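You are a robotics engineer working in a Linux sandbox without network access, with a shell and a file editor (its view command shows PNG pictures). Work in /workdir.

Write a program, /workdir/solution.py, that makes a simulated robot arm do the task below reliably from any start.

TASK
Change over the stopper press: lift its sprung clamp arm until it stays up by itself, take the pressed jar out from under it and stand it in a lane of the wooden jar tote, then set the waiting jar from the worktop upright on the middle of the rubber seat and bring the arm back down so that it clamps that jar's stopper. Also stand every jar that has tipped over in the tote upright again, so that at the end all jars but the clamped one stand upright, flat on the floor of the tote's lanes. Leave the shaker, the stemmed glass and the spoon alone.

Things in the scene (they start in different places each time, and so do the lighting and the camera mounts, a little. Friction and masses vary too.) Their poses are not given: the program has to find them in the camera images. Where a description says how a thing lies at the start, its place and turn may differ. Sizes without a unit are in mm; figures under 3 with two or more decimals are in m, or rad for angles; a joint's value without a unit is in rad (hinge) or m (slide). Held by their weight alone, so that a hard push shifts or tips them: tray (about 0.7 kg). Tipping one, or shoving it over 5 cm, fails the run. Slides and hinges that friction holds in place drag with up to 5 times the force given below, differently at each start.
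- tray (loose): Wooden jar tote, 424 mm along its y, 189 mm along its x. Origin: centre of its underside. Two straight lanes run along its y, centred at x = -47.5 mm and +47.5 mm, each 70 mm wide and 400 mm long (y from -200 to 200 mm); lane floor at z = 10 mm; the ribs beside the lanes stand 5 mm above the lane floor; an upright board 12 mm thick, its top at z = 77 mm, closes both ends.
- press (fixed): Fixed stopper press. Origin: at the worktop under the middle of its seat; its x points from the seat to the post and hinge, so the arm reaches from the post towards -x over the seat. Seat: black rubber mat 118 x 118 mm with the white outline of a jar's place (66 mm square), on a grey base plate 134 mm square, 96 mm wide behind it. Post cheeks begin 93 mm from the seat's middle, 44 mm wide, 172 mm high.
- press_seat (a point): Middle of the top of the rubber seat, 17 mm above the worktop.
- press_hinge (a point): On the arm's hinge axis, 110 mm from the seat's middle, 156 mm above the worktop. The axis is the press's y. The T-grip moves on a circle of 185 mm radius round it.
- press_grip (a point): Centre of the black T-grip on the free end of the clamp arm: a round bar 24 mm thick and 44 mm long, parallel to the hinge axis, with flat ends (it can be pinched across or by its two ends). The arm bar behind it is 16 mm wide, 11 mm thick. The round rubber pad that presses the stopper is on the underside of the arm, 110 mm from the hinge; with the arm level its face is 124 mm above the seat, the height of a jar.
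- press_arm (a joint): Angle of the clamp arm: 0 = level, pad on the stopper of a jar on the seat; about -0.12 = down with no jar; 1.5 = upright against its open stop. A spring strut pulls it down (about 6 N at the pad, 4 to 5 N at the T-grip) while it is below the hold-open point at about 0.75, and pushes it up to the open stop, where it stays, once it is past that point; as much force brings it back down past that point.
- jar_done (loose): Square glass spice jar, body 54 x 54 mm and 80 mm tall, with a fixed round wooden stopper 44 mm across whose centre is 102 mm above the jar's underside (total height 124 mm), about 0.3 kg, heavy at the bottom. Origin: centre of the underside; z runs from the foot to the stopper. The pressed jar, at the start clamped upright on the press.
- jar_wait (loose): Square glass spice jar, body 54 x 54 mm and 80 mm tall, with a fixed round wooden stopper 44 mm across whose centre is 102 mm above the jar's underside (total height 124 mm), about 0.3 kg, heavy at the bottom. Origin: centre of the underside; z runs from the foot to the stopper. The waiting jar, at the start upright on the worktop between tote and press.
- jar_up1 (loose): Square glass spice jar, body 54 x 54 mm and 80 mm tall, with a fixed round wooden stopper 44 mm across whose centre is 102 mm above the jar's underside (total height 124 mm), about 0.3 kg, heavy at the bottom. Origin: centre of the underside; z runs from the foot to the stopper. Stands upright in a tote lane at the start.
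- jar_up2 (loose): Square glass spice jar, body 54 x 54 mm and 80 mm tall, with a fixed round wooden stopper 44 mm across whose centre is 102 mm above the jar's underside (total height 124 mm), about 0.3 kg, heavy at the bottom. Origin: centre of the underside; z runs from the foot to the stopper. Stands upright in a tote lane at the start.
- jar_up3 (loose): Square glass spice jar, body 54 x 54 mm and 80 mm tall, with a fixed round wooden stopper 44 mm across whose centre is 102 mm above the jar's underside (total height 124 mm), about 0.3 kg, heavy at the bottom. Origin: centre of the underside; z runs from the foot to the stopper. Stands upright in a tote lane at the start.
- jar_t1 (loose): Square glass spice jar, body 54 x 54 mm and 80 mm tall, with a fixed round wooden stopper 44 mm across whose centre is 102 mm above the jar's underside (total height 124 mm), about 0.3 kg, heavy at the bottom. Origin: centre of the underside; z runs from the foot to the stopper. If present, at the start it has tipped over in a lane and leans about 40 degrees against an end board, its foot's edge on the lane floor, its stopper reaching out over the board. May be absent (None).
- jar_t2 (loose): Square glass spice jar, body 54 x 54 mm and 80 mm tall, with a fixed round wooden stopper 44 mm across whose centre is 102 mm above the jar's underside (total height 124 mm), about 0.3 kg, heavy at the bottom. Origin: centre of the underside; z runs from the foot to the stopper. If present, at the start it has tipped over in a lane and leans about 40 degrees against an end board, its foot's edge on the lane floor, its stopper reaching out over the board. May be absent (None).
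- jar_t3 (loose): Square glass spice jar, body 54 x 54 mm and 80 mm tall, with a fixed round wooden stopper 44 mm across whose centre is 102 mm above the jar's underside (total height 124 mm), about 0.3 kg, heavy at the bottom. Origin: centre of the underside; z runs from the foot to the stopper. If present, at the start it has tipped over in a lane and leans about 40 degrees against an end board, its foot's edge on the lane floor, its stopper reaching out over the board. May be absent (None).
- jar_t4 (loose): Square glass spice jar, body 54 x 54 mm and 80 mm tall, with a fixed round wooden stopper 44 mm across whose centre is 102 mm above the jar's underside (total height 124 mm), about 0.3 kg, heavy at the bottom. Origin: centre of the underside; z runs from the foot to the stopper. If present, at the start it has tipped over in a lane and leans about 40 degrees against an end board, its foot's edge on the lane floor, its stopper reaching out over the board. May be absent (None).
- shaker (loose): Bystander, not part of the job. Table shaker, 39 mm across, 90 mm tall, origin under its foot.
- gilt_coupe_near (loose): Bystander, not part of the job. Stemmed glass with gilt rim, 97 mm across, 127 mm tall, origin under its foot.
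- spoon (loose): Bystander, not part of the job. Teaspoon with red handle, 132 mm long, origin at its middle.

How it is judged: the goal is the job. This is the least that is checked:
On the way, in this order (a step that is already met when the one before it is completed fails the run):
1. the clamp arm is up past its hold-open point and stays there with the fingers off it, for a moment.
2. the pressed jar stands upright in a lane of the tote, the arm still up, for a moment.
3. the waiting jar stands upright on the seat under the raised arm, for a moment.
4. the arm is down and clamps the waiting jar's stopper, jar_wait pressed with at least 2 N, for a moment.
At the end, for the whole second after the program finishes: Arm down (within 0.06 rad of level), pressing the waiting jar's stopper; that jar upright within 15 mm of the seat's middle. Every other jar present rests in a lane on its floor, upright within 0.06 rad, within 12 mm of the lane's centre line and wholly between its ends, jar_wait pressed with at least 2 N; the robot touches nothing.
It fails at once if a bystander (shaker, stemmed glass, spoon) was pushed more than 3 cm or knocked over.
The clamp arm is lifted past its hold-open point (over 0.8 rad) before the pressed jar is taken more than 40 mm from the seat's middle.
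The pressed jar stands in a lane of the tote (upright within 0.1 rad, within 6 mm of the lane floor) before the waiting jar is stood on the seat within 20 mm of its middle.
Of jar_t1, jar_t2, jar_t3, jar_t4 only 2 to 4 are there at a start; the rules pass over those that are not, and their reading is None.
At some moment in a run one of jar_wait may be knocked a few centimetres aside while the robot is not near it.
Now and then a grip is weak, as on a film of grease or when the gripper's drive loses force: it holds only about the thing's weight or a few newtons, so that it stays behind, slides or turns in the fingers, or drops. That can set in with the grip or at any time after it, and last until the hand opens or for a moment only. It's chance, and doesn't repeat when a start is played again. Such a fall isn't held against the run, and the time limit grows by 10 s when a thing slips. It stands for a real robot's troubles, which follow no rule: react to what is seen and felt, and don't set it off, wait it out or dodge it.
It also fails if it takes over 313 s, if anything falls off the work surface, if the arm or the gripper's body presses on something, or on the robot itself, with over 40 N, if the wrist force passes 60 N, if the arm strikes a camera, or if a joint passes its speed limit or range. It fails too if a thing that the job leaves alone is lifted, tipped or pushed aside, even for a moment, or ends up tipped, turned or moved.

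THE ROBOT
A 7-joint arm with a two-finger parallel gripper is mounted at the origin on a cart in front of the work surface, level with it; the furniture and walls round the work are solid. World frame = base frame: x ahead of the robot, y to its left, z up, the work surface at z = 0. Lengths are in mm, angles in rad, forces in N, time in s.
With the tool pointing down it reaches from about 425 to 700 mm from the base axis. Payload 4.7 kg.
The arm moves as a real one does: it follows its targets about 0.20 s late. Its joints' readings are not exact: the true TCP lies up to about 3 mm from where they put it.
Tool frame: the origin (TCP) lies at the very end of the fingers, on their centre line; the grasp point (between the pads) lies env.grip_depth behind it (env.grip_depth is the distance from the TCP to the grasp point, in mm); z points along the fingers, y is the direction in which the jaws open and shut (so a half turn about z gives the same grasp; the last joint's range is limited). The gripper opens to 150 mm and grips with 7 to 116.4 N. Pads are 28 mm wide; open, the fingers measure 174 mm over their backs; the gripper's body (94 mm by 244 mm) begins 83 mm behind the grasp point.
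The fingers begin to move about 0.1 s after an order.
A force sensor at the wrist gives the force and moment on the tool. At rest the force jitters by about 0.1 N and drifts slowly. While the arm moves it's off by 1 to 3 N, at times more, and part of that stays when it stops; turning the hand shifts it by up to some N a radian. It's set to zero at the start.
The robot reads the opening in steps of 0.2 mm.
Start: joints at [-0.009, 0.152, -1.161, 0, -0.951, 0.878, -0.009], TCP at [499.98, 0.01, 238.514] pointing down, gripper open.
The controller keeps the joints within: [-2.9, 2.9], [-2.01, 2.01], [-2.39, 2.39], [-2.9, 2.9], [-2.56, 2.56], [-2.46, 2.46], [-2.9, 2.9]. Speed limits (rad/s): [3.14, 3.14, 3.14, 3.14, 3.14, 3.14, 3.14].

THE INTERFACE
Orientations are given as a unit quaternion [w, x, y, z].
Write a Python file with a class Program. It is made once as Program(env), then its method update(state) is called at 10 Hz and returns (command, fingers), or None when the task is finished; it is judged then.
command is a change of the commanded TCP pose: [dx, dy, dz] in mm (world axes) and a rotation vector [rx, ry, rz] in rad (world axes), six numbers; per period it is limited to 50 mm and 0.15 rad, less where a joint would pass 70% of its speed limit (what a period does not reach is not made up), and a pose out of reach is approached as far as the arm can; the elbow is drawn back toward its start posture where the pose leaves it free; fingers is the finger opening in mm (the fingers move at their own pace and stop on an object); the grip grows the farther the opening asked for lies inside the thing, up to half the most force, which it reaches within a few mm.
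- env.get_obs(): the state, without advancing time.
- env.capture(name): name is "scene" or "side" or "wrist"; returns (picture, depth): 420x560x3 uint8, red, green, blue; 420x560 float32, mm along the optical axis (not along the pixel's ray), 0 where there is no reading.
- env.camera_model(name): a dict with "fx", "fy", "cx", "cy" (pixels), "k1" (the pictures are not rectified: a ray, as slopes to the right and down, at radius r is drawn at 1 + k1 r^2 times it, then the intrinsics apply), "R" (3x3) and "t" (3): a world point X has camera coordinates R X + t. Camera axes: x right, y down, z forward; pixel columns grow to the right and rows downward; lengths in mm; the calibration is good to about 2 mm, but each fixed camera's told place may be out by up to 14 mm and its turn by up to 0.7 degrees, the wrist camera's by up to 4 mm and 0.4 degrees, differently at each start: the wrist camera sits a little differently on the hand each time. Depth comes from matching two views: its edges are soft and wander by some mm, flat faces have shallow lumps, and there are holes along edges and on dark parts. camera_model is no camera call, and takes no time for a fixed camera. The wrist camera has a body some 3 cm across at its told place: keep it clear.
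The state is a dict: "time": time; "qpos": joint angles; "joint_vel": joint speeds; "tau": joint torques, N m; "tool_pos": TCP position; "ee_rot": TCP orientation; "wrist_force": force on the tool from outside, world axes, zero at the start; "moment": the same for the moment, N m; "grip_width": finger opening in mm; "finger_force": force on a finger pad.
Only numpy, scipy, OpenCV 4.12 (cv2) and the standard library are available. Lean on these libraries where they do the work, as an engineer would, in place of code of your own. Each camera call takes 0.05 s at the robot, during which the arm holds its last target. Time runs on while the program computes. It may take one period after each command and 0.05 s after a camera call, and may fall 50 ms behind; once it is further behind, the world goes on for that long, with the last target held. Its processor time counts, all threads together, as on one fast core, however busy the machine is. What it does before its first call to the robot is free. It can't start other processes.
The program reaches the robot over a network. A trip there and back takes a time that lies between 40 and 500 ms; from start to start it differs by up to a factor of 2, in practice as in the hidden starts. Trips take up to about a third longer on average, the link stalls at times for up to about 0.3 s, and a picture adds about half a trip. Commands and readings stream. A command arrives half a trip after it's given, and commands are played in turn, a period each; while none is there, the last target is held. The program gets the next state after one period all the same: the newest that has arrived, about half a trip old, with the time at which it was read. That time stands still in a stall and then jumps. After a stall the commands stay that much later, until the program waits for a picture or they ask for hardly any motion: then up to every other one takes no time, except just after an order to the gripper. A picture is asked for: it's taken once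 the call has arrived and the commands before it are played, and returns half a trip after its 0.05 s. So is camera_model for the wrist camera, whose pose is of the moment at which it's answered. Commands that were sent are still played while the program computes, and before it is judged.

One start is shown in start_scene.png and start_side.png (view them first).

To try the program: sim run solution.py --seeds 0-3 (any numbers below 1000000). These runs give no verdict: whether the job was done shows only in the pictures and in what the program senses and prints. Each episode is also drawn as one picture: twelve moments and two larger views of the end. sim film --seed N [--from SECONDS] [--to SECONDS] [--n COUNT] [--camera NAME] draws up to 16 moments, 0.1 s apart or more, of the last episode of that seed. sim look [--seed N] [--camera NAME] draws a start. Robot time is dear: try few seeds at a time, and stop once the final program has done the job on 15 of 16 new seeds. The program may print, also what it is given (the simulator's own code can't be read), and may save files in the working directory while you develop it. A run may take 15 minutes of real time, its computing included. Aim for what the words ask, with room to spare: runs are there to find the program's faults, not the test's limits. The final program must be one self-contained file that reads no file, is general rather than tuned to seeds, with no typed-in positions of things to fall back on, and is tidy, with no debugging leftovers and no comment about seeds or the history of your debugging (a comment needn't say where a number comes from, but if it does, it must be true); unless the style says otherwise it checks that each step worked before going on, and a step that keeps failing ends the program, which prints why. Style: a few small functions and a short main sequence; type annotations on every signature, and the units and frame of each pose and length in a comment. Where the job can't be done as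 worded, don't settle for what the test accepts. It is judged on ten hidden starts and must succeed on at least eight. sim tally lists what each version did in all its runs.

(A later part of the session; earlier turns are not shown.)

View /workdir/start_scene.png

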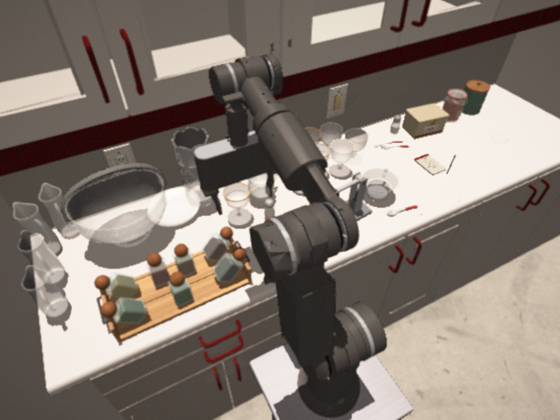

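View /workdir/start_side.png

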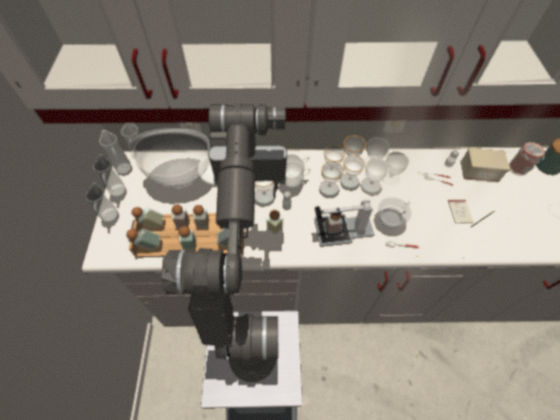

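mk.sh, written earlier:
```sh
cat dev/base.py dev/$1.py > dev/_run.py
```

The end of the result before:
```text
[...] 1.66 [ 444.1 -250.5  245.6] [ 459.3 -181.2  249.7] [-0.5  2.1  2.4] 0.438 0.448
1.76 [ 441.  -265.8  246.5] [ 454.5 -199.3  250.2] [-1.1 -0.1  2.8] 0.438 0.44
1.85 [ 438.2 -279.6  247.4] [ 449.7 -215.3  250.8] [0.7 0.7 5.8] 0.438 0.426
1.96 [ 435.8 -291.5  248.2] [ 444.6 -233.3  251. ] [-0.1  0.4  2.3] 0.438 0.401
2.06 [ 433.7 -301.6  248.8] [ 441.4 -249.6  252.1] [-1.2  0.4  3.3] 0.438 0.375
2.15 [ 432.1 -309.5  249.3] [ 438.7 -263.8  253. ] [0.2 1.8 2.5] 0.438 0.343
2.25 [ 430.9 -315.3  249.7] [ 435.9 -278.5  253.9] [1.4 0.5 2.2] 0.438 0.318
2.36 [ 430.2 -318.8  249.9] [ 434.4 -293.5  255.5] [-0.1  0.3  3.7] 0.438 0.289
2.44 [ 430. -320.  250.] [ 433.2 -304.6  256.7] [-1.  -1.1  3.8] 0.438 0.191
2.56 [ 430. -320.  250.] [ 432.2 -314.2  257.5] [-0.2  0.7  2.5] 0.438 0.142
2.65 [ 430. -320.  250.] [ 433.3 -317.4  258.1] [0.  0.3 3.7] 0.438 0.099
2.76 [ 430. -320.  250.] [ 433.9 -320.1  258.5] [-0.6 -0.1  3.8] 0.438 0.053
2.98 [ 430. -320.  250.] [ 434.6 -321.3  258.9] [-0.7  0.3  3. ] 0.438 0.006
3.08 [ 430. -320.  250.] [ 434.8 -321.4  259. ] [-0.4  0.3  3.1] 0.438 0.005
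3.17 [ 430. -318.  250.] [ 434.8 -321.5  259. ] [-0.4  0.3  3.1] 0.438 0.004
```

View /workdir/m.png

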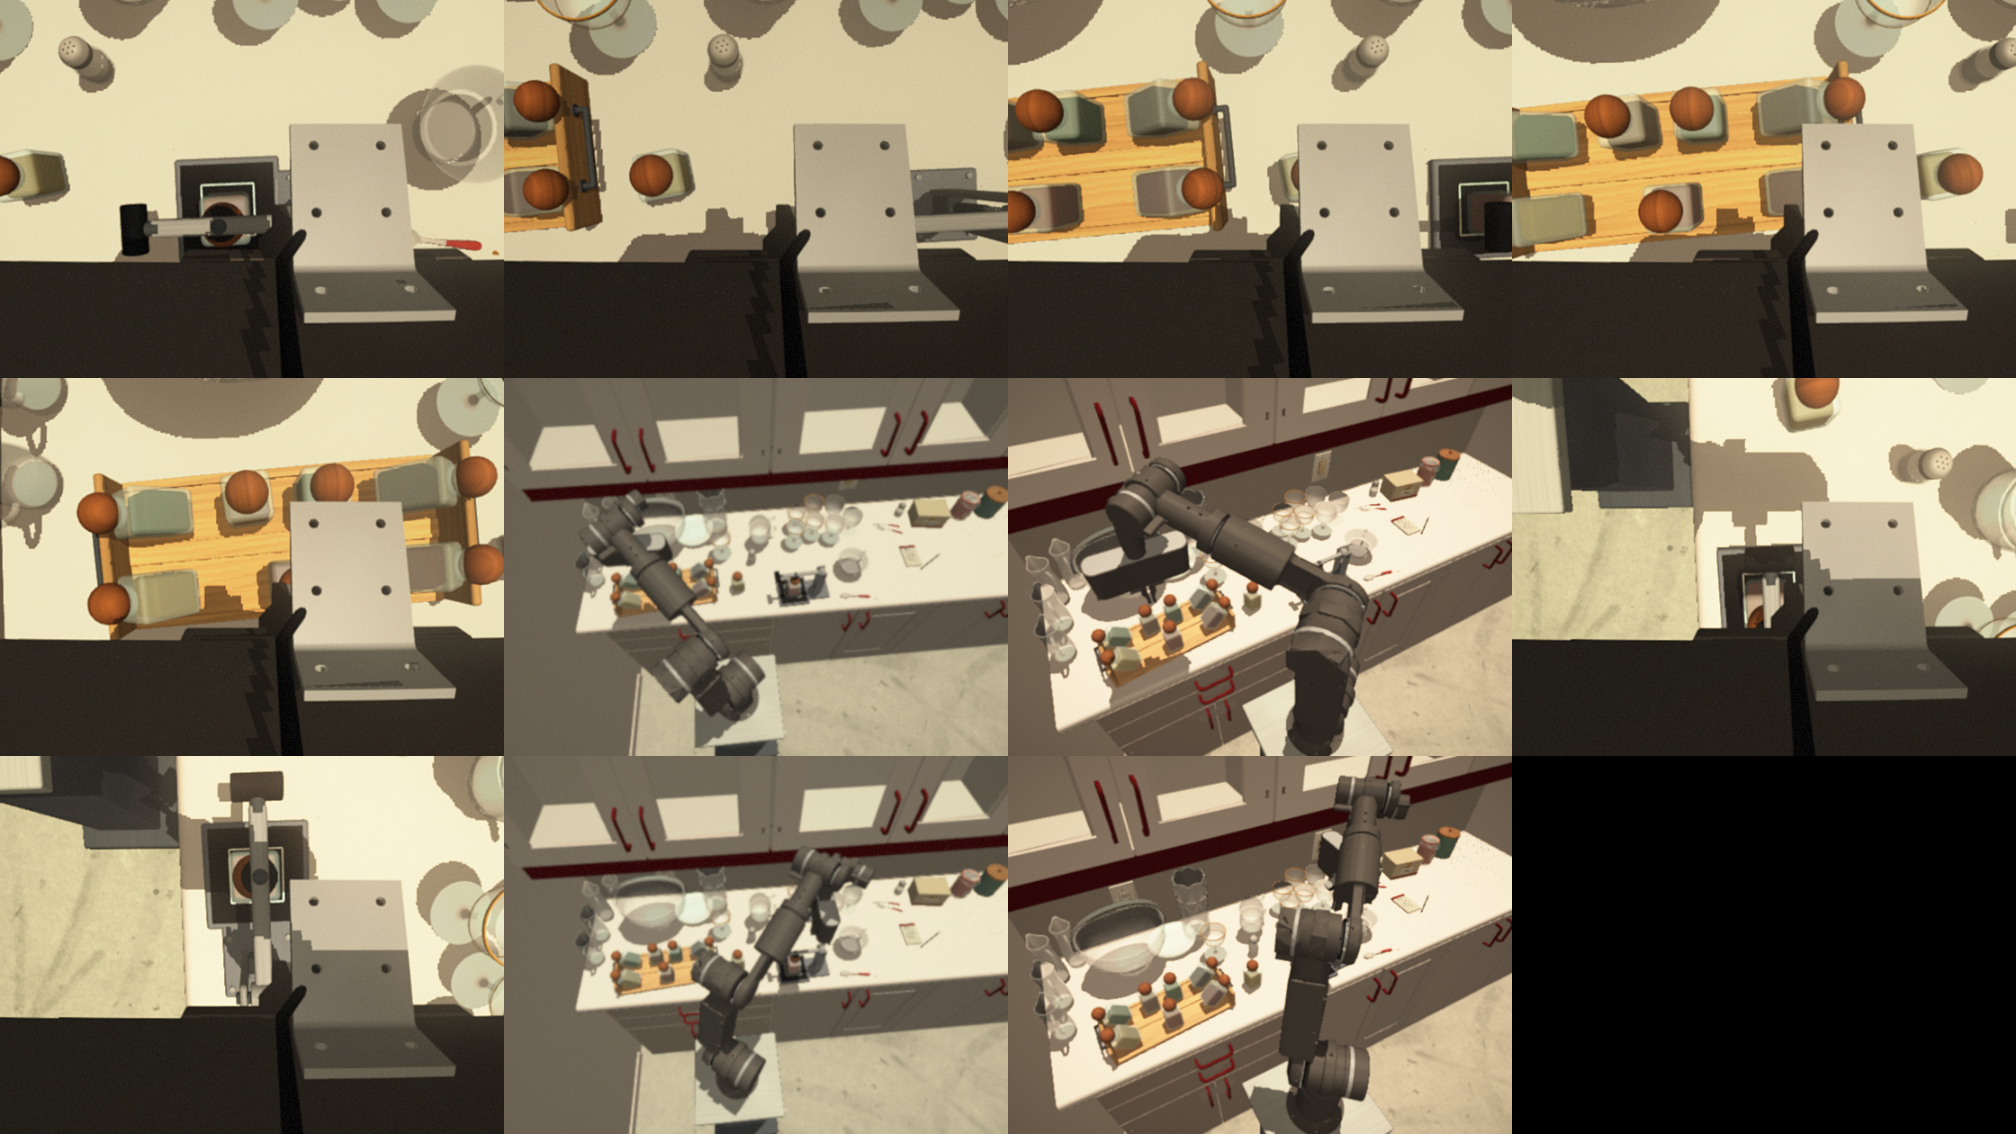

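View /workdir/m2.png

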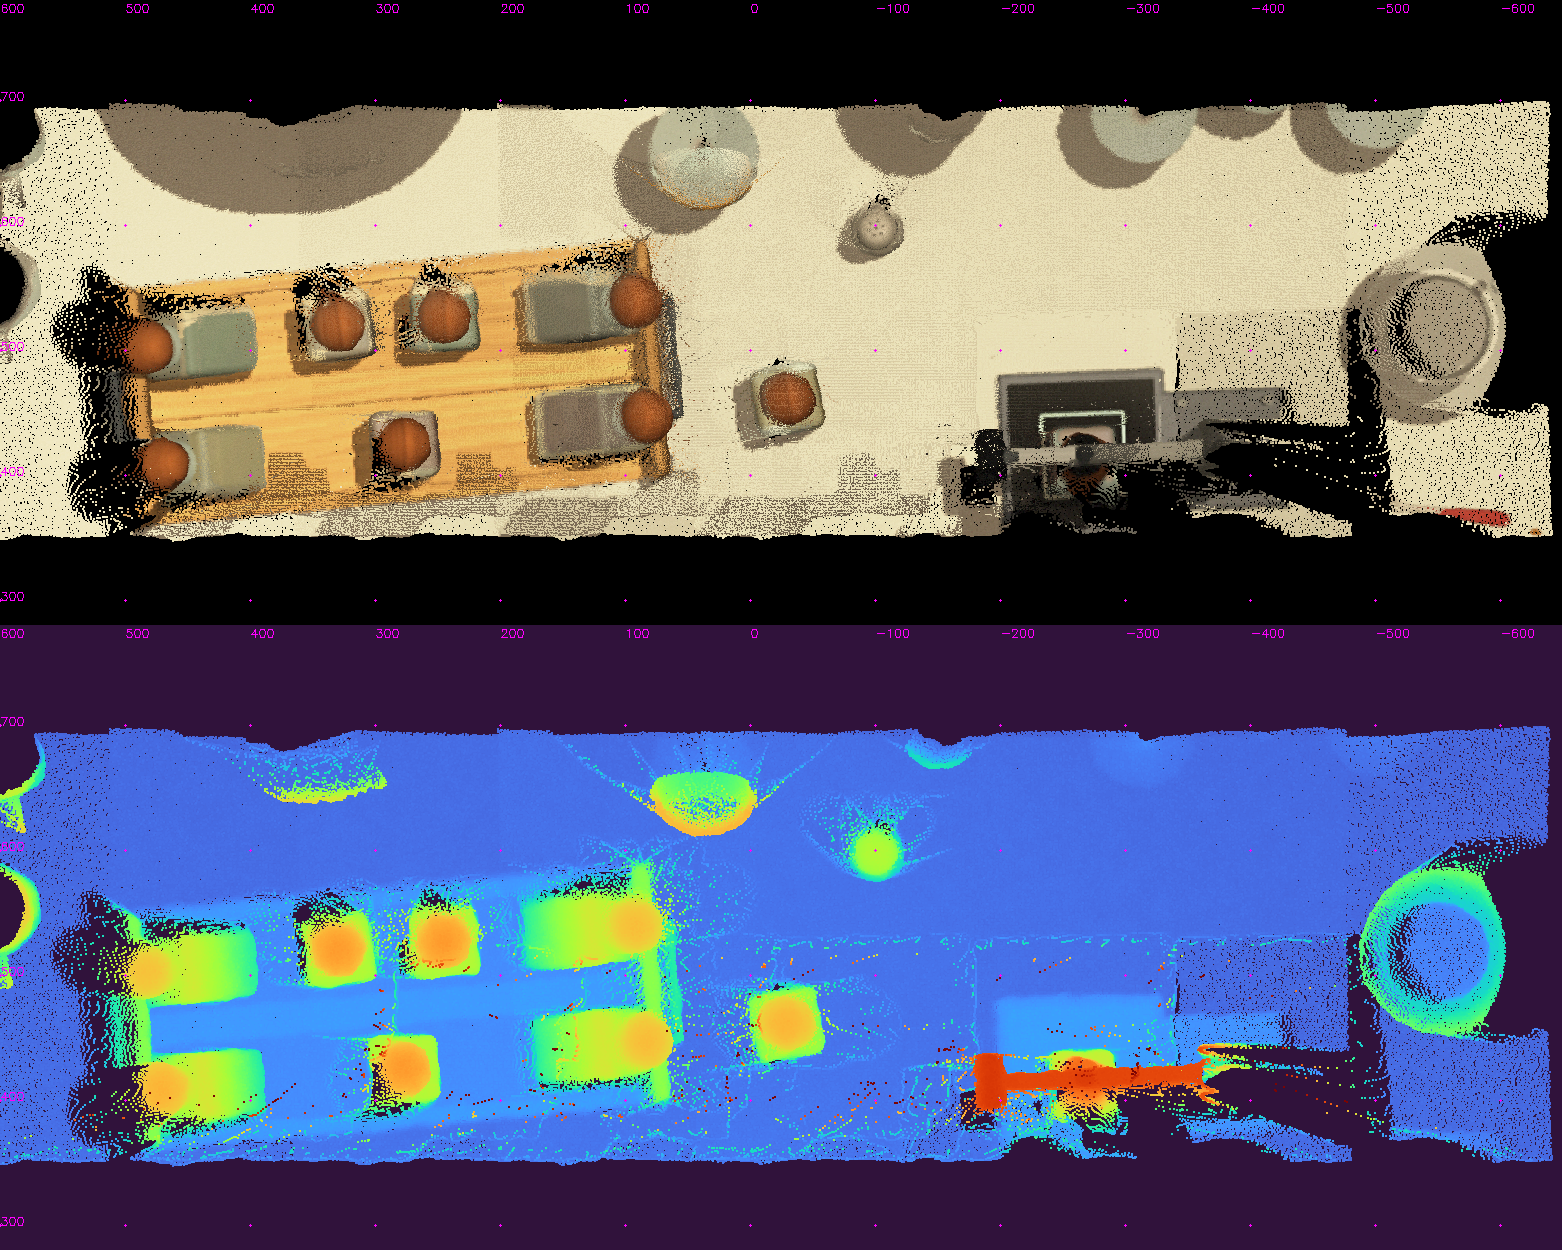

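```bash
cd /workdir; python3 -c "
exec(open('dev/v.py').read())
import scipy;print(scipy.__version__,np.__version__)
log,V=load('p1')
Ps=[];cs=[]
for i,((rgb,d),m,st) in enumerate(V):
    if i in (5,6,9,10):continue
    g=cv2.dilate(d,np.ones((3,3)))-cv2.erode(d,np.ones((3,3)))
    k=(d>215)&(g<8);Ps.append(cloud(d,m)[k]);cs.append(rgb[k])
P=np.vstack(Ps);c=np.vstack(cs)
k=(P[:,1]<-150)&(P[:,1]>-450)&(P[:,0]<520)
a=proj(P[k],c[k],1,2,(-450,-150),(-10,200),.35,1,step=20)
b=proj(P[k],c[k],1,0,(-450,-150),(310,520),.35,2,order=P[k,2],step=20)
k=(P[:,1]>0)&(P[:,1]<300)&(P[:,0]<580)&(P[:,0]>500)
e=proj(P[k],c[k],1,2,(0,300),(-10,200),.35,1,step=20)
k=(P[:,1]>180)&(P[:,1]<300)
f=proj(P[k],c[k],0,2,(330,630),(-10,200),.35,1,step=20)
cv2.imwrite('m.png',sheet([a,b,e,f],2))
# kinematics
from scipy.optimize import least_squares
Q=np.array([l[0]['qpos'] for l in log]);T=np.array([l[0]['tool_pos'] for l in log]);RR=Rot.from_quat([l[0]['ee_rot'] for l in log],scalar_first=True)
import itertools
for s4,s7 in itertools.product((1,-1),(1,-1)):
  for s5,s6 in ((-1,1),):
    r=Rot.from_euler('z',Q[:,:1])*Rot.from_euler('y',Q[:,1:2]-Q[:,2:3])*Rot.from_euler('z',s4*Q[:,3:4])*Rot.from_euler('y',s5*Q[:,4:5]+s6*Q[:,5:6])*Rot.from_euler('z',s7*Q[:,6:7])
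    dd=(r.inv()*RR);print(s4,s7,dd.mean().as_rotvec().round(3),(dd*dd.mean().inv()).magnitude().max())
"
```

View /workdir/m.png

```text
1.16.1 2.3.5
1 1 [ 0. -0.  0.] 6.112852850894441e-16
1 -1 [-0.     0.     0.061] 3.1075642061715243
-1 1 [ 0.002 -0.056 -0.005] 0.19629246993185007
-1 -1 [ 0.007 -0.     0.072] 3.0671700791741463
```

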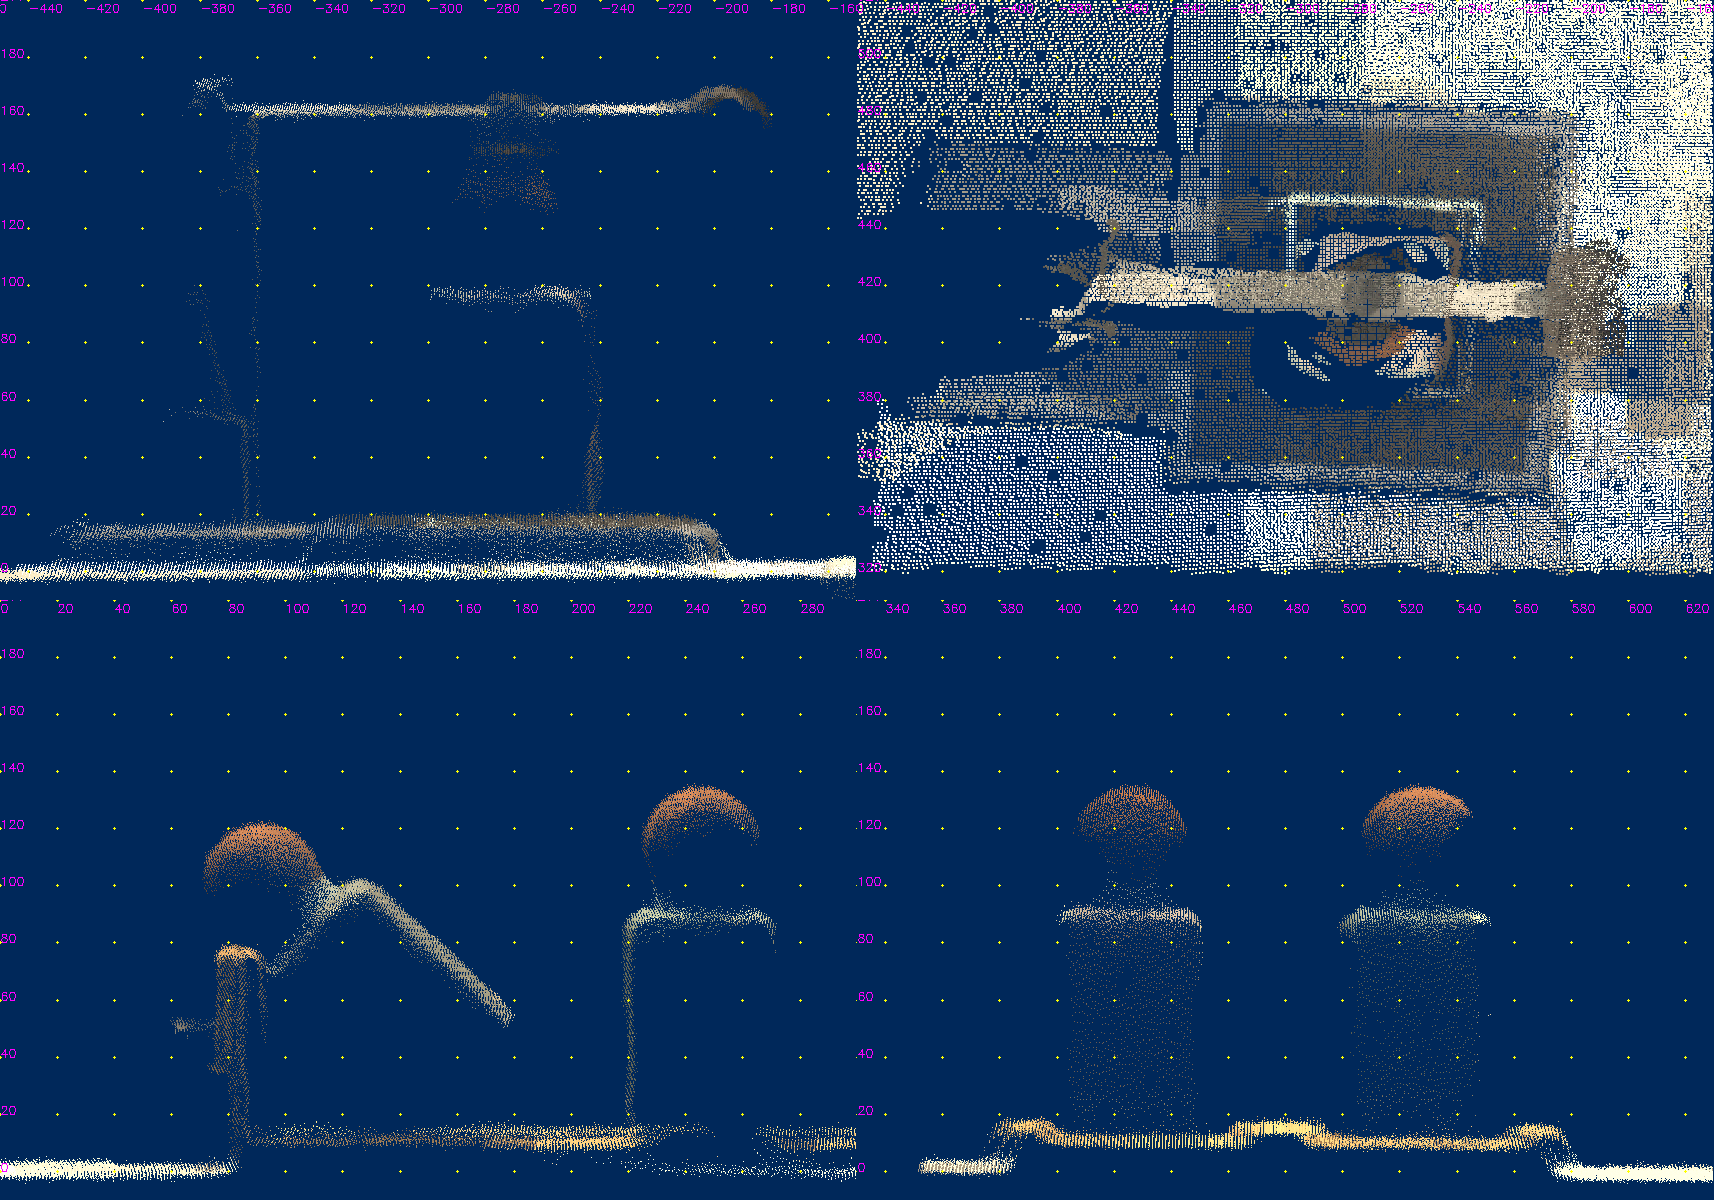

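```bash
cd /workdir; cat > dev/per.py <<'E'
import cv2, numpy as np
from scipy.optimize import least_squares
from scipy.spatial import cKDTree
from scipy.spatial.transform import Rotation as Rot
from scipy.spatial.transform import RigidTransform as Pose
def pose(p,r=None): return Pose.from_components(np.asarray(p,float), Rot.identity() if r is None else r)
def yawed(a): return Rot.from_rotvec([0,0,a])
JAR=np.array([[0,0,-62,27,27,40,5],[0,0,-20,15,15,6,6],[0,0,0,22,22,22,22]],float)
TOTE=np.array([[0,0,5,94.5,212,5,0],[0,0,12,12.5,200,3,0],[88.5,0,12,6,200,3,0],[-88.5,0,12,6,200,3,0],[0,206,38.5,94.5,6,38.5,2],[0,-206,38.5,94.5,6,38.5,2]],float)
PRESS=np.array([[0,0,6.5,67,67,6.5,0],[0,0,8.5,59,59,8.5,0],[110,0,6.5,45,48,6.5,0],[110,0,86,17,22,86,0]],float)
ARM=np.array([[-92,0,0,92,8,5.5,1],[-185,0,0,12,22,12,10]],float)
def sdf(shape,p):
    q=np.abs(p[...,None,:]-shape[:,:3])-shape[:,3:6]+shape[:,6:]
    return (np.linalg.norm(np.maximum(q,0),axis=-1)+np.minimum(q.max(-1),0)-shape[:,6]).min(-1)
def thin(p,n): return p[np.linspace(0,len(p)-1,min(n,len(p))).astype(int)]
def points(rgb,d,m):
    k3=np.ones((3,3),np.uint8)
    ok=(d>150)&(cv2.morphologyEx(d,cv2.MORPH_GRADIENT,k3)<8)
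    ok[1::2]=False;ok[:,1::2]=False
    v,u=np.nonzero(ok)
    K=np.array([[m['fx'],0,m['cx']],[0,m['fy'],m['cy']],[0,0,1]])
    r=cv2.undistortPoints(np.c_[u,v].astype(float),K,np.array([m['k1'],0,0,0]))[:,0]
    return np.c_[(np.c_[r,np.ones(len(r))]*d[ok][:,None]-m['t'])@m['R'],rgb[ok]]
def fit(shape,pts,guesses,free):
    few=thin(pts,300)
    M=guesses.inv().as_matrix().reshape(-1,4,4).astype(np.float32)
    d=sdf(shape.astype(np.float32),few.astype(np.float32)@M[:,:3,:3].transpose(0,2,1)+M[:,None,:3,3])
    g=Pose.from_matrix(guesses.as_matrix().reshape(-1,4,4)[np.argmax((1/(1+(d/4)**2)).sum(1))])
    loc=g.inv().apply(pts); loc=thin(loc[np.abs(sdf(shape,loc))<10],1500)
    def mv(x):
        s=np.zeros(6);s[free]=x
        return pose(s[:3],Rot.from_rotvec(s[3:]/100))
    r=least_squares(lambda x:sdf(shape,mv(x).inv().apply(loc)),np.zeros(len(free)),loss='cauchy',f_scale=1.5,max_nfev=15,ftol=1e-4)
    return g*mv(r.x), (np.abs(r.fun)<2).mean()
def stoppers(C):
    R,G,B=C[:,3:].T
    p=C[(G<.58*R)&(B<.45*R)&(R>25)&(C[:,2]>15),:3]; out=[]
    while len(p)>40:
        few=thin(p,200); n=cKDTree(p).query_ball_point(few,15,return_length=True)
        if n.max()<30: break
        s=few[n.argmax()]; near=np.linalg.norm(p-s,axis=1)<35; q=thin(p[near],400)
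        r=least_squares(lambda c:np.linalg.norm(q-c,axis=1)-22,q.mean(0)-[0,0,14],loss='cauchy',f_scale=1)
        good=(np.abs(r.fun)<1.5).mean()
        print('  ball',r.x.round(1),near.sum(),good.round(2))
        if good>.6: out.append(r.x)
        p=p[(np.linalg.norm(p-r.x,axis=1)>30)&(np.linalg.norm(p-s,axis=1)>15)]
    return out
AX=[(h,t) for t in np.radians(np.arange(0,101,10)) for h in np.linspace(0,2*np.pi,1+int(30*np.sin(t)),endpoint=False)]
TURNS=Rot.from_euler('ZYZ',[(h,t,s) for h,t in AX for s in (np.radians(np.arange(0,90,15)) if t<.4 else (0,np.pi/4))])
def wood(C):
    R,G,B=C[:,3:].T
    return (G>.58*R)&(G<.82*R)&(B<.5*R)
def jar(C,c):
    d=np.linalg.norm(C[:,:3]-c,axis=1)
    p=C[(d>24)&(d<112)&(C[:,2]>20)&~wood(C),:3]
    low=c[2]-102*TURNS.as_matrix()[:,2,2]-27*np.abs(TURNS.as_matrix()[:,2,:2]).sum(1)
    T=TURNS[low>-10]
    return fit(JAR,p,pose(np.tile(c,(len(T),1)),T),[3,4,5])
def tote(C):
    p=C[wood(C)&(C[:,2]>5)&(C[:,2]<82),:3]
    low=p[p[:,2]<20,:2]; o=low.min(0)-20
    g=np.zeros((np.ptp(low,axis=0)/4).astype(int)+12,np.uint8); g[tuple(((low-o)/4).astype(int).T)]=1
    g=cv2.morphologyEx(g,cv2.MORPH_OPEN,np.ones((3,3)))
    c,(w,h),a=cv2.minAreaRect((np.argwhere(g)*4+2+o).astype(np.float32))
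    a=(np.radians(a+(90 if w>h else 0))+np.pi/2)%np.pi-np.pi/2
    print('  rect',np.round(c,1),w,h,a)
    return fit(TOTE,p,pose([*c,0],yawed(a)),[0,1,2,5])
def press(C,c):
    p=C[(np.linalg.norm(C[:,:2]-c[:2],axis=1)<160)&(C[:,2]>8),:3]
    a=np.radians(np.arange(0,360,4)); sh=np.vstack([PRESS,ARM+[110,0,156,0,0,0,0]])
    p=np.vstack([thin(p[p[:,2]<140],1500),thin(p[p[:,2]>140],1500)])
    return fit(sh,p,pose(np.tile([*c[:2],0],(len(a),1)),Rot.from_euler('z',a[:,None])),[0,1,2,5])
E
cat > dev/t.py <<'E'
exec(open('dev/v.py').read())
from per import *
import time
log,V=load('p1')
for idx in ([0,1,2,3,4],[0],[2],[3],[4],[8]):
    t=time.time();C=np.vstack([points(*V[i][0],V[i][1]) for i in idx]);print(idx,len(C),time.time()-t)
    S=stoppers(C);print(time.time()-t)
    for c in S:
        T,q=jar(C,c);M=T.rotation.as_matrix();print(c.round(1),M[:,2].round(3),'yaw',np.degrees(np.arctan2(M[1,0],M[0,0])).round(1)%90,q.round(2))
    print(time.time()-t)
    if len(idx)>1 or idx==[4]:
        T,q=tote(C);print('tote',T.translation.round(1),T.rotation.as_rotvec().round(4),q,time.time()-t)
    if 0 in idx or 8 in idx:
        T,q=press(C,np.array([415,-270,119]));print('press',T.translation.round(1),T.rotation.as_rotvec().round(4),q,time.time()-t)
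E
OMP_NUM_THREADS=1 python3 dev/t.py
```

```text
[0, 1, 2, 3, 4] 145239 0.0320436954498291
  ball [447.2  84.1  99.1] 794 0.86
  ball [540.   92.4  98.4] 720 0.9
  ball [527.4 246.6 111.5] 646 0.94
  ball [425.2 278.6 111.8] 575 0.88
  ball [520.7 331.2 111.4] 461 0.95
  ball [461.5 -28.5 102.5] 481 0.92
  ball [408.9 471.9 103.9] 361 0.96
  ball [502.7 484.3  97.6] 328 0.97
0.06699371337890625
[447.2  84.1  99.1] [-0.806 -0.556 -0.203] yaw 50.4 0.24
[540.   92.4  98.4] [ 0.059 -0.723  0.689] yaw 4.799999999999997 0.89
[527.4 246.6 111.5] [-0.111  0.939  0.326] yaw 72.1 0.25
[425.2 278.6 111.8] [0.031 0.001 1.   ] yaw 3.3 0.92
[520.7 331.2 111.4] [-0.049  0.99   0.131] yaw 87.4 0.4
[461.5 -28.5 102.5] [ 0.029 -0.012  1.   ] yaw 10.4 0.81
[408.9 471.9 103.9] [-0.023  0.661  0.75 ] yaw 5.900000000000006 0.93
[502.7 484.3  97.6] [-0.085  0.733  0.675] yaw 7.299999999999997 0.92
0.780510663986206
  rect [474.4 282.7] 191.21151733398438 405.60015869140625 0.0906598874278306
tote [4.741e+02 2.845e+02 2.000e-01] [0.     0.     0.0928] 0.908 0.8521106243133545
press [ 416.6 -268.2    0. ] [ 0.      0.     -1.5425] 0.8713333333333333 0.9256255626678467
[0] 30132 0.0052568912506103516
  ball [461.8 -28.8 102.5] 161 0.9
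0.008863210678100586
[461.8 -28.8 102.5] [ 0.024 -0.024  0.999] yaw 10.1 0.88
0.07338142395019531
press [ 416.1 -265.5    0.5] [ 0.     0.    -1.549] 0.916 0.1427462100982666
[2] 28665 0.0048503875732421875
  ball [527.3 246.8 111.7] 363 0.91
  ball [447.6  84.   98.7] 328 0.98
  ball [424.5 279.2 112.1] 243 0.9
  ball [539.9  92.2  97.9] 220 0.95
0.018802165985107422
[527.3 246.8 111.7] [-0.005 -0.011  1.   ] yaw 2.6 0.92
[447.6  84.   98.7] [ 0.07 -0.73  0.68] yaw 4.700000000000003 0.98
[424.5 279.2 112.1] [0.031 0.01  0.999] yaw 2.9 0.93
[539.9  92.2  97.9] [ 0.055 -0.741  0.669] yaw 3.5999999999999943 0.95
0.2773768901824951
[3] 28473 0.005509853363037109
  ball [520.5 331.3 111.5] 367 0.96
  ball [425.9 278.1 111.7] 332 0.92
  ball [527.2 246.2 111.3] 262 0.97
0.015952587127685547
[520.5 331.3 111.5] [ 0.066 -0.937  0.343] yaw 17.900000000000006 0.23
[425.9 278.1 111.7] [-0.994 -0.105 -0.026] yaw 37.0 0.3
[527.2 246.2 111.3] [ 0.08  -0.988  0.134] yaw 87.0 0.36
0.21533489227294922
[4] 28512 0.0056400299072265625
  ball [408.9 471.9 103.9] 361 0.96
  ball [502.7 484.3  97.6] 328 0.97
  ball [450.2  81.1  98.6] 124 0.92
  ball [540.8  91.6  98. ] 104 0.94
  ball [521.7 330.4 111.4] 94 0.97
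0.021188020706176758
[408.9 471.9 103.9] [-0.026  0.662  0.749] yaw 5.5 0.94
[502.7 484.3  97.6] [-0.091  0.734  0.673] yaw 6.200000000000003 0.94
[450.2  81.1  98.6] [ 0.119 -0.733  0.669] yaw 5.700000000000003 0.89
[540.8  91.6  98. ] [ 0.046 -0.726  0.686] yaw 4.700000000000003 0.92
[521.7 330.4 111.4] [ 0.227 -0.915  0.335] yaw 74.3 0.29
0.372575044631958
  rect [475.1 281.5] 189.23826599121094 402.664306640625 0.0874953446506519
tote [ 4.748e+02  2.827e+02 -2.000e-01] [0.     0.     0.0954] 0.9526666666666667 0.42974185943603516
[8] 20904 0.0044384002685546875
0.004592418670654297
0.004595279693603516
press [ 415.5 -272.7    0.9] [ 0.      0.     -1.5254] 0.878 0.08106827735900879
```

```bash
cd /workdir; cat > dev/p2.py <<'E'
class Program(Base):
    name='p2'
    def pr(s,t): print(t,round(s.st['time'],1),s.p.round(1),s.st['tool_pos'].round(1),'F',s.st['wrist_force'].round(1),'w',round(s.st['grip_width'],1),s.f,'ff',round(s.st['finger_force'],1))
    def run(s):
        s.f=70
        yield from s.wait(15); s.pr('start')
        yield from s.move([460,-30,160],hand()); yield from s.settle(); s.pr('a'); s.sync()
        yield from s.move([464,-32,88],hand()); yield from s.settle(); s.pr('down')
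        for f in (48,45,44,43.5,43,42,41,40,38,42.5):
            s.f=f; yield from s.wait(7); s.pr('close')
        yield from s.move(s.p+[0,0,25]); yield from s.settle(); s.pr('up'); s.snap()
        yield from s.move(s.p-[0,0,24]); yield from s.settle(); s.pr('dn')
        for i in range(5):
            yield from s.move(s.p-[0,0,1]); yield from s.settle(); s.pr('dn')
        s.f=70; yield from s.wait(6)
        yield from s.move(s.p+[0,0,80])
        yield from s.move([449,87,165],hand(np.pi/2)); yield from s.move([449,87,85]); yield from s.settle(); s.pr('tip')
        s.f=43.5; yield from s.wait(10); s.pr('grip'); s.snap()
        yield from s.move(s.p+[0,15,40],v=60); yield from s.settle(); s.pr('up'); s.snap();s.snap('scene')
        yield from s.wait(20); s.pr('up'); s.snap()
        yield from s.move(s.p-[0,15,40],v=60);  s.f=70; yield from s.wait(8)
        yield from s.move(s.p+[0,0,80]); s.f=52
        c=np.array([543,89,98.4]); d=np.array([-.09,1,0])
        yield from s.move(c+[0,0,60],hand(.09,0,-.1)); yield from s.move(c-[0,0,14]);
        for a in np.linspace(0,1,20)[1:]:
            yield from s.step(c+d*85*(1-np.cos(a*np.pi))/2+[0,0,-14+14*min(1,2*a)],s.r); s.pr('push')
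        yield from s.settle(); s.pr('e'); s.f=64; yield from s.wait(4)
        yield from s.move(s.p+[0,0,80]); yield from s.move([430,0,250],hand(0,0,-.15)); yield from s.settle(); s.snap()
E
sh dev/mk.sh p2; sim run dev/_run.py --seeds 1;python3 -c "
exec(open('dev/v.py').read())
log,V=load('p2')
cv2.imwrite('m.png',sheet([v[0][0][...,::-1] for v in V],3,1))"
```

View /workdir/m.png

```text
seed 1: stopped at 36.43 s: the force at the wrist passed 60 N (36.43 s)
  peaks (forces smoothed over 0.04 s; joint_speed as a share of its limit): {'wrist_N': 60.1, 'joint_speed': 0.25}
  printed:
    start 1.5 [495.2   1.7 229.4] [496.    1.7 230.3] F [0.8 0.4 2.6] w 70.1 70 ff 0.0
    a 2.9 [460. -30. 160.] [464.5 -31.2 169.1] F [0.3 0.5 2.6] w 70.1 70 ff 0.0
    down 4.3 [464. -32.  88.] [464.5 -32.8  88.2] F [0.6 0.3 2.6] w 70.1 70 ff 0.0
    close 5.0 [464. -32.  88.] [464.9 -32.6  87.8] F [0.3 0.1 2.8] w 48.0 48 ff 0.0
    close 5.7 [464. -32.  88.] [464.6 -32.5  87.8] F [0.4 0.2 2.9] w 44.9 45 ff 0.0
    close 6.4 [464. -32.  88.] [463.8 -33.   87.4] F [0.1 0.2 2.6] w 44.0 44 ff 0.0
    close 7.1 [464. -32.  88.] [464.2 -33.   87.5] F [ 0.4 -0.5  2.3] w 43.6 43.5 ff 4.1
    close 7.8 [464. -32.  88.] [464.2 -32.5  87.8] F [ 0.4 -0.  -0.3] w 43.4 43 ff 12.4
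    close 8.5 [464. -32.  88.] [464.6 -32.5  88.2] F [0.8 0.1 1.4] w 42.9 42 ff 35.5
    close 9.2 [464. -32.  88.] [464.6 -32.5  88.1] F [0.5 0.3 5.1] w 42.5 41 ff 57.9
    close 9.9 [464. -32.  88.] [464.6 -32.5  88.1] F [0.5 0.4 5.6] w 42.5 40 ff 57.9
    close 10.6 [464. -32.  88.] [464.6 -32.5  88.1] F [0.5 0.3 5.7] w 42.5 38 ff 57.9
    close 11.3 [464. -32.  88.] [464.5 -32.5  88. ] F [0.4 0.2 4.3] w 43.1 42.5 ff 23.0
    up 12.2 [464. -32. 113.] [464.  -32.4 112.5] F [0.6 0.1 2.8] w 42.5 42.5 ff 0.0
    dn 13.4 [464. -32.  89.] [468.2 -32.2  99.6] F [-4.3  1.  36.1] w 42.9 42.5 ff 16.0
    dn 14.2 [464. -32.  88.] [468.4 -32.2  99.4] F [-5.1  1.1 39.6] w 42.9 42.5 ff 16.6
    dn 15.0 [464. -32.  87.] [468.7 -32.2  98.9] F [-5.8  1.1 43.4] w 42.9 42.5 ff 17.9
    dn 15.8 [464. -32.  86.] [469.1 -32.2  98.5] F [-6.   1.3 44.9] w 42.9 42.5 ff 19.0
    dn 16.7 [464. -32.  85.] [469.9 -32.1  97.5] F [-5.3  1.1 44.8] w 42.9 42.5 ff 21.3
    dn 17.4 [464. -32.  84.] [470.4 -32.1  96.8] F [-5.2  1.1 46.1] w 42.9 42.5 ff 22.2
    tip 23.4 [449.  87.  85.] [449.5  86.5  85.2] F [1.5 7.7 2.9] w 70.1 70 ff 0.0
    grip 24.4 [449.  87.  85.] [449.8  86.7  85. ] F [1.3 7.3 2.8] w 43.6 43.5 ff 4.2
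    up 26.5 [449. 102. 125.] [449.2 101.8 124.8] F [ 1.6  7.8 -0.4] w 43.6 43.5 ff 4.1
    up 29.1 [449. 102. 125.] [449.  101.4 124.9] F [ 1.7  7.7 -0.1] w 43.6 43.5 ff 4.1
    push 35.9 [542.9  89.6  85.9] [543.5  88.7 102.6] F [-3.5 -2.5 27.1] w 51.9 52 ff 17.8
    push 36.0 [542.8  91.3  87.3] [548.7  90.1 101.7] F [-9.  -0.7 52.8] w 51.9 52 ff 24.4
    push 36.1 [542.5  94.1  88.8] [551.6  91.1 101.4] F [-10.6  -2.2  59.6] w 51.9 52 ff 28.3
    push 36.2 [542.2  98.   90.3] [552.7  91.6 101.4] F [-9.6 -2.3 58.5] w 51.9 52 ff 27.7
    push 36.3 [541.8 102.7  91.8] [552.7  91.8 101.5] F [-8.4 -5.4 58.7] w 51.9 52 ff 27.7
seed 1 drawn, picture: /workdir/pics/film_3_1.png
1 run
Traceback (most recent call last):
  File "<string>", line 3, in <module>
    log,V=load('p2')
          ~~~~^^^^^^
  File "<string>", line 5, in load
IndexError: list index out of range
```

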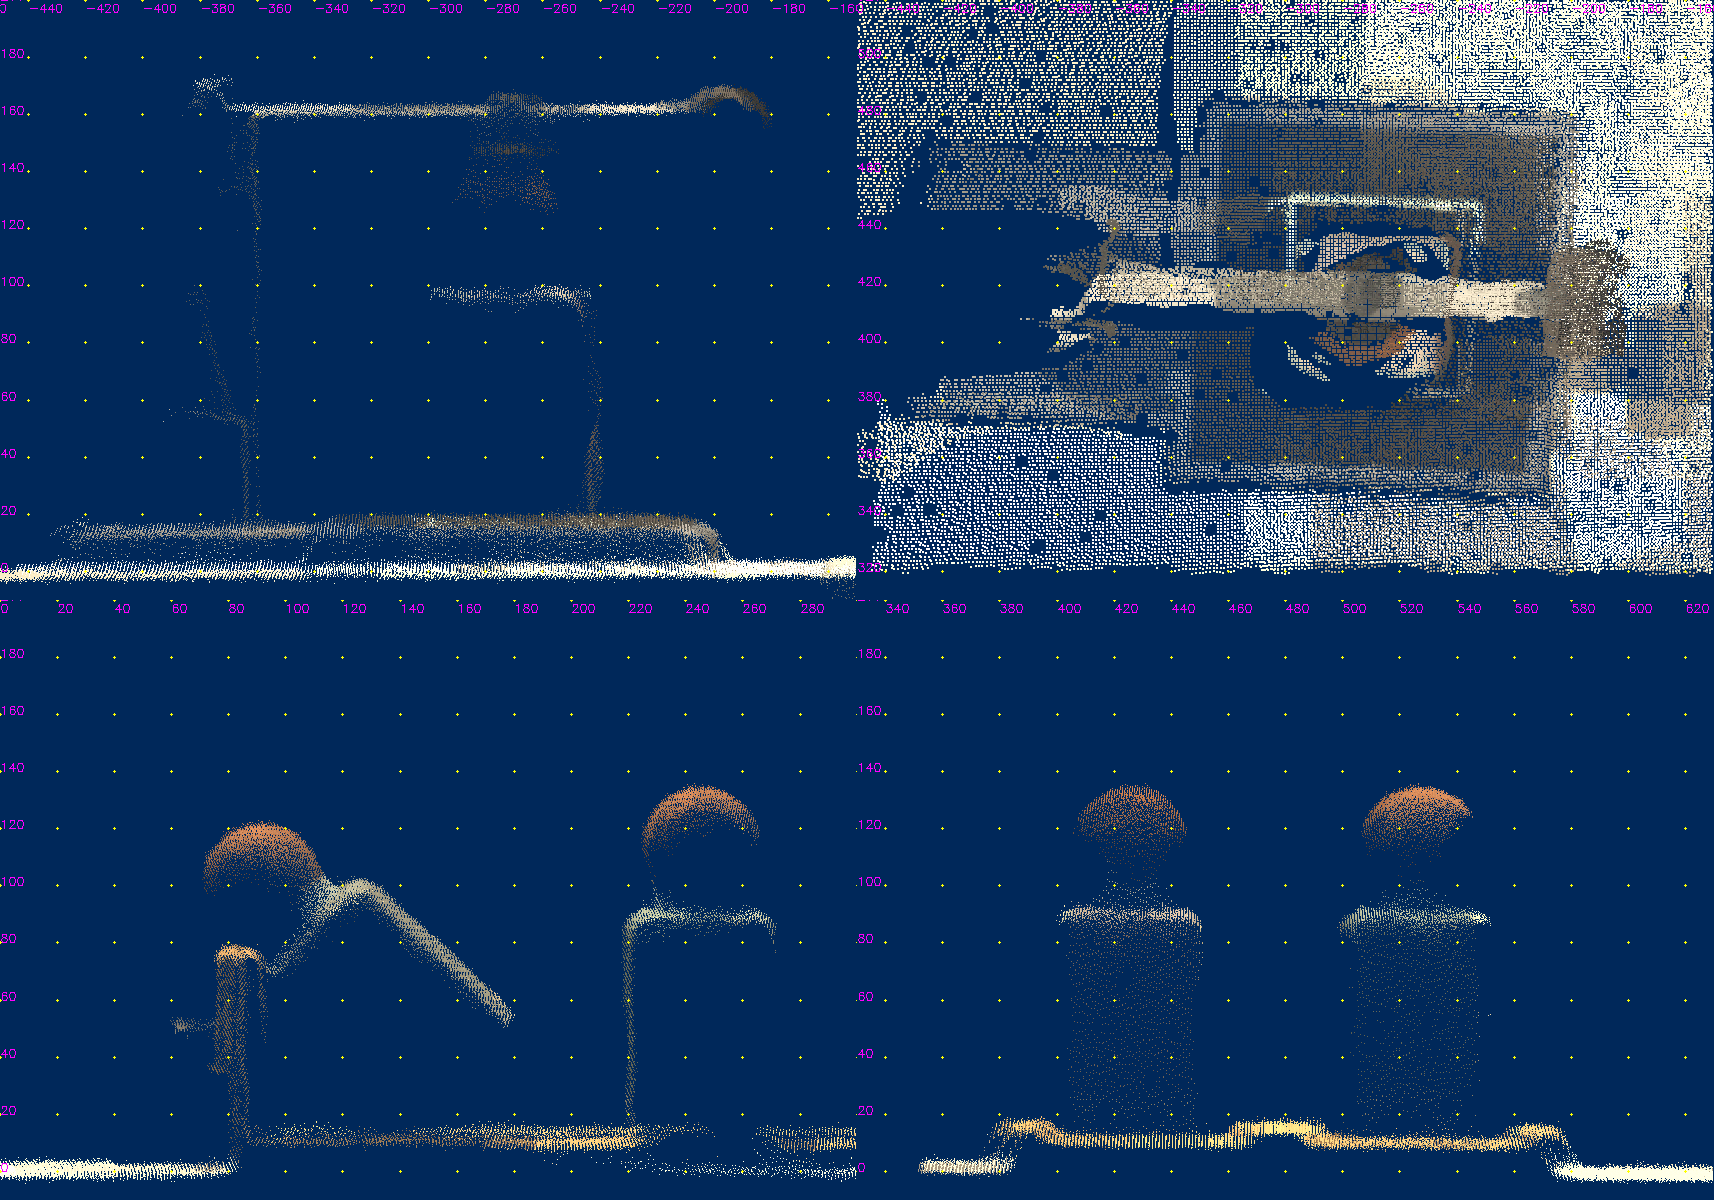

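```bash
cd /workdir; sim film --seed 1 --from 23.5 --to 36.4 --n 12 --camera wrist;  sim film --seed 1 --from 24 --to 33 --n 6 --camera scene
```

```text
picture: /workdir/pics/part_0_1.png
picture: /workdir/pics/part_1_1.png
```

View /workdir/pics/part_0_1.png

View /workdir/pics/part_1_1.png

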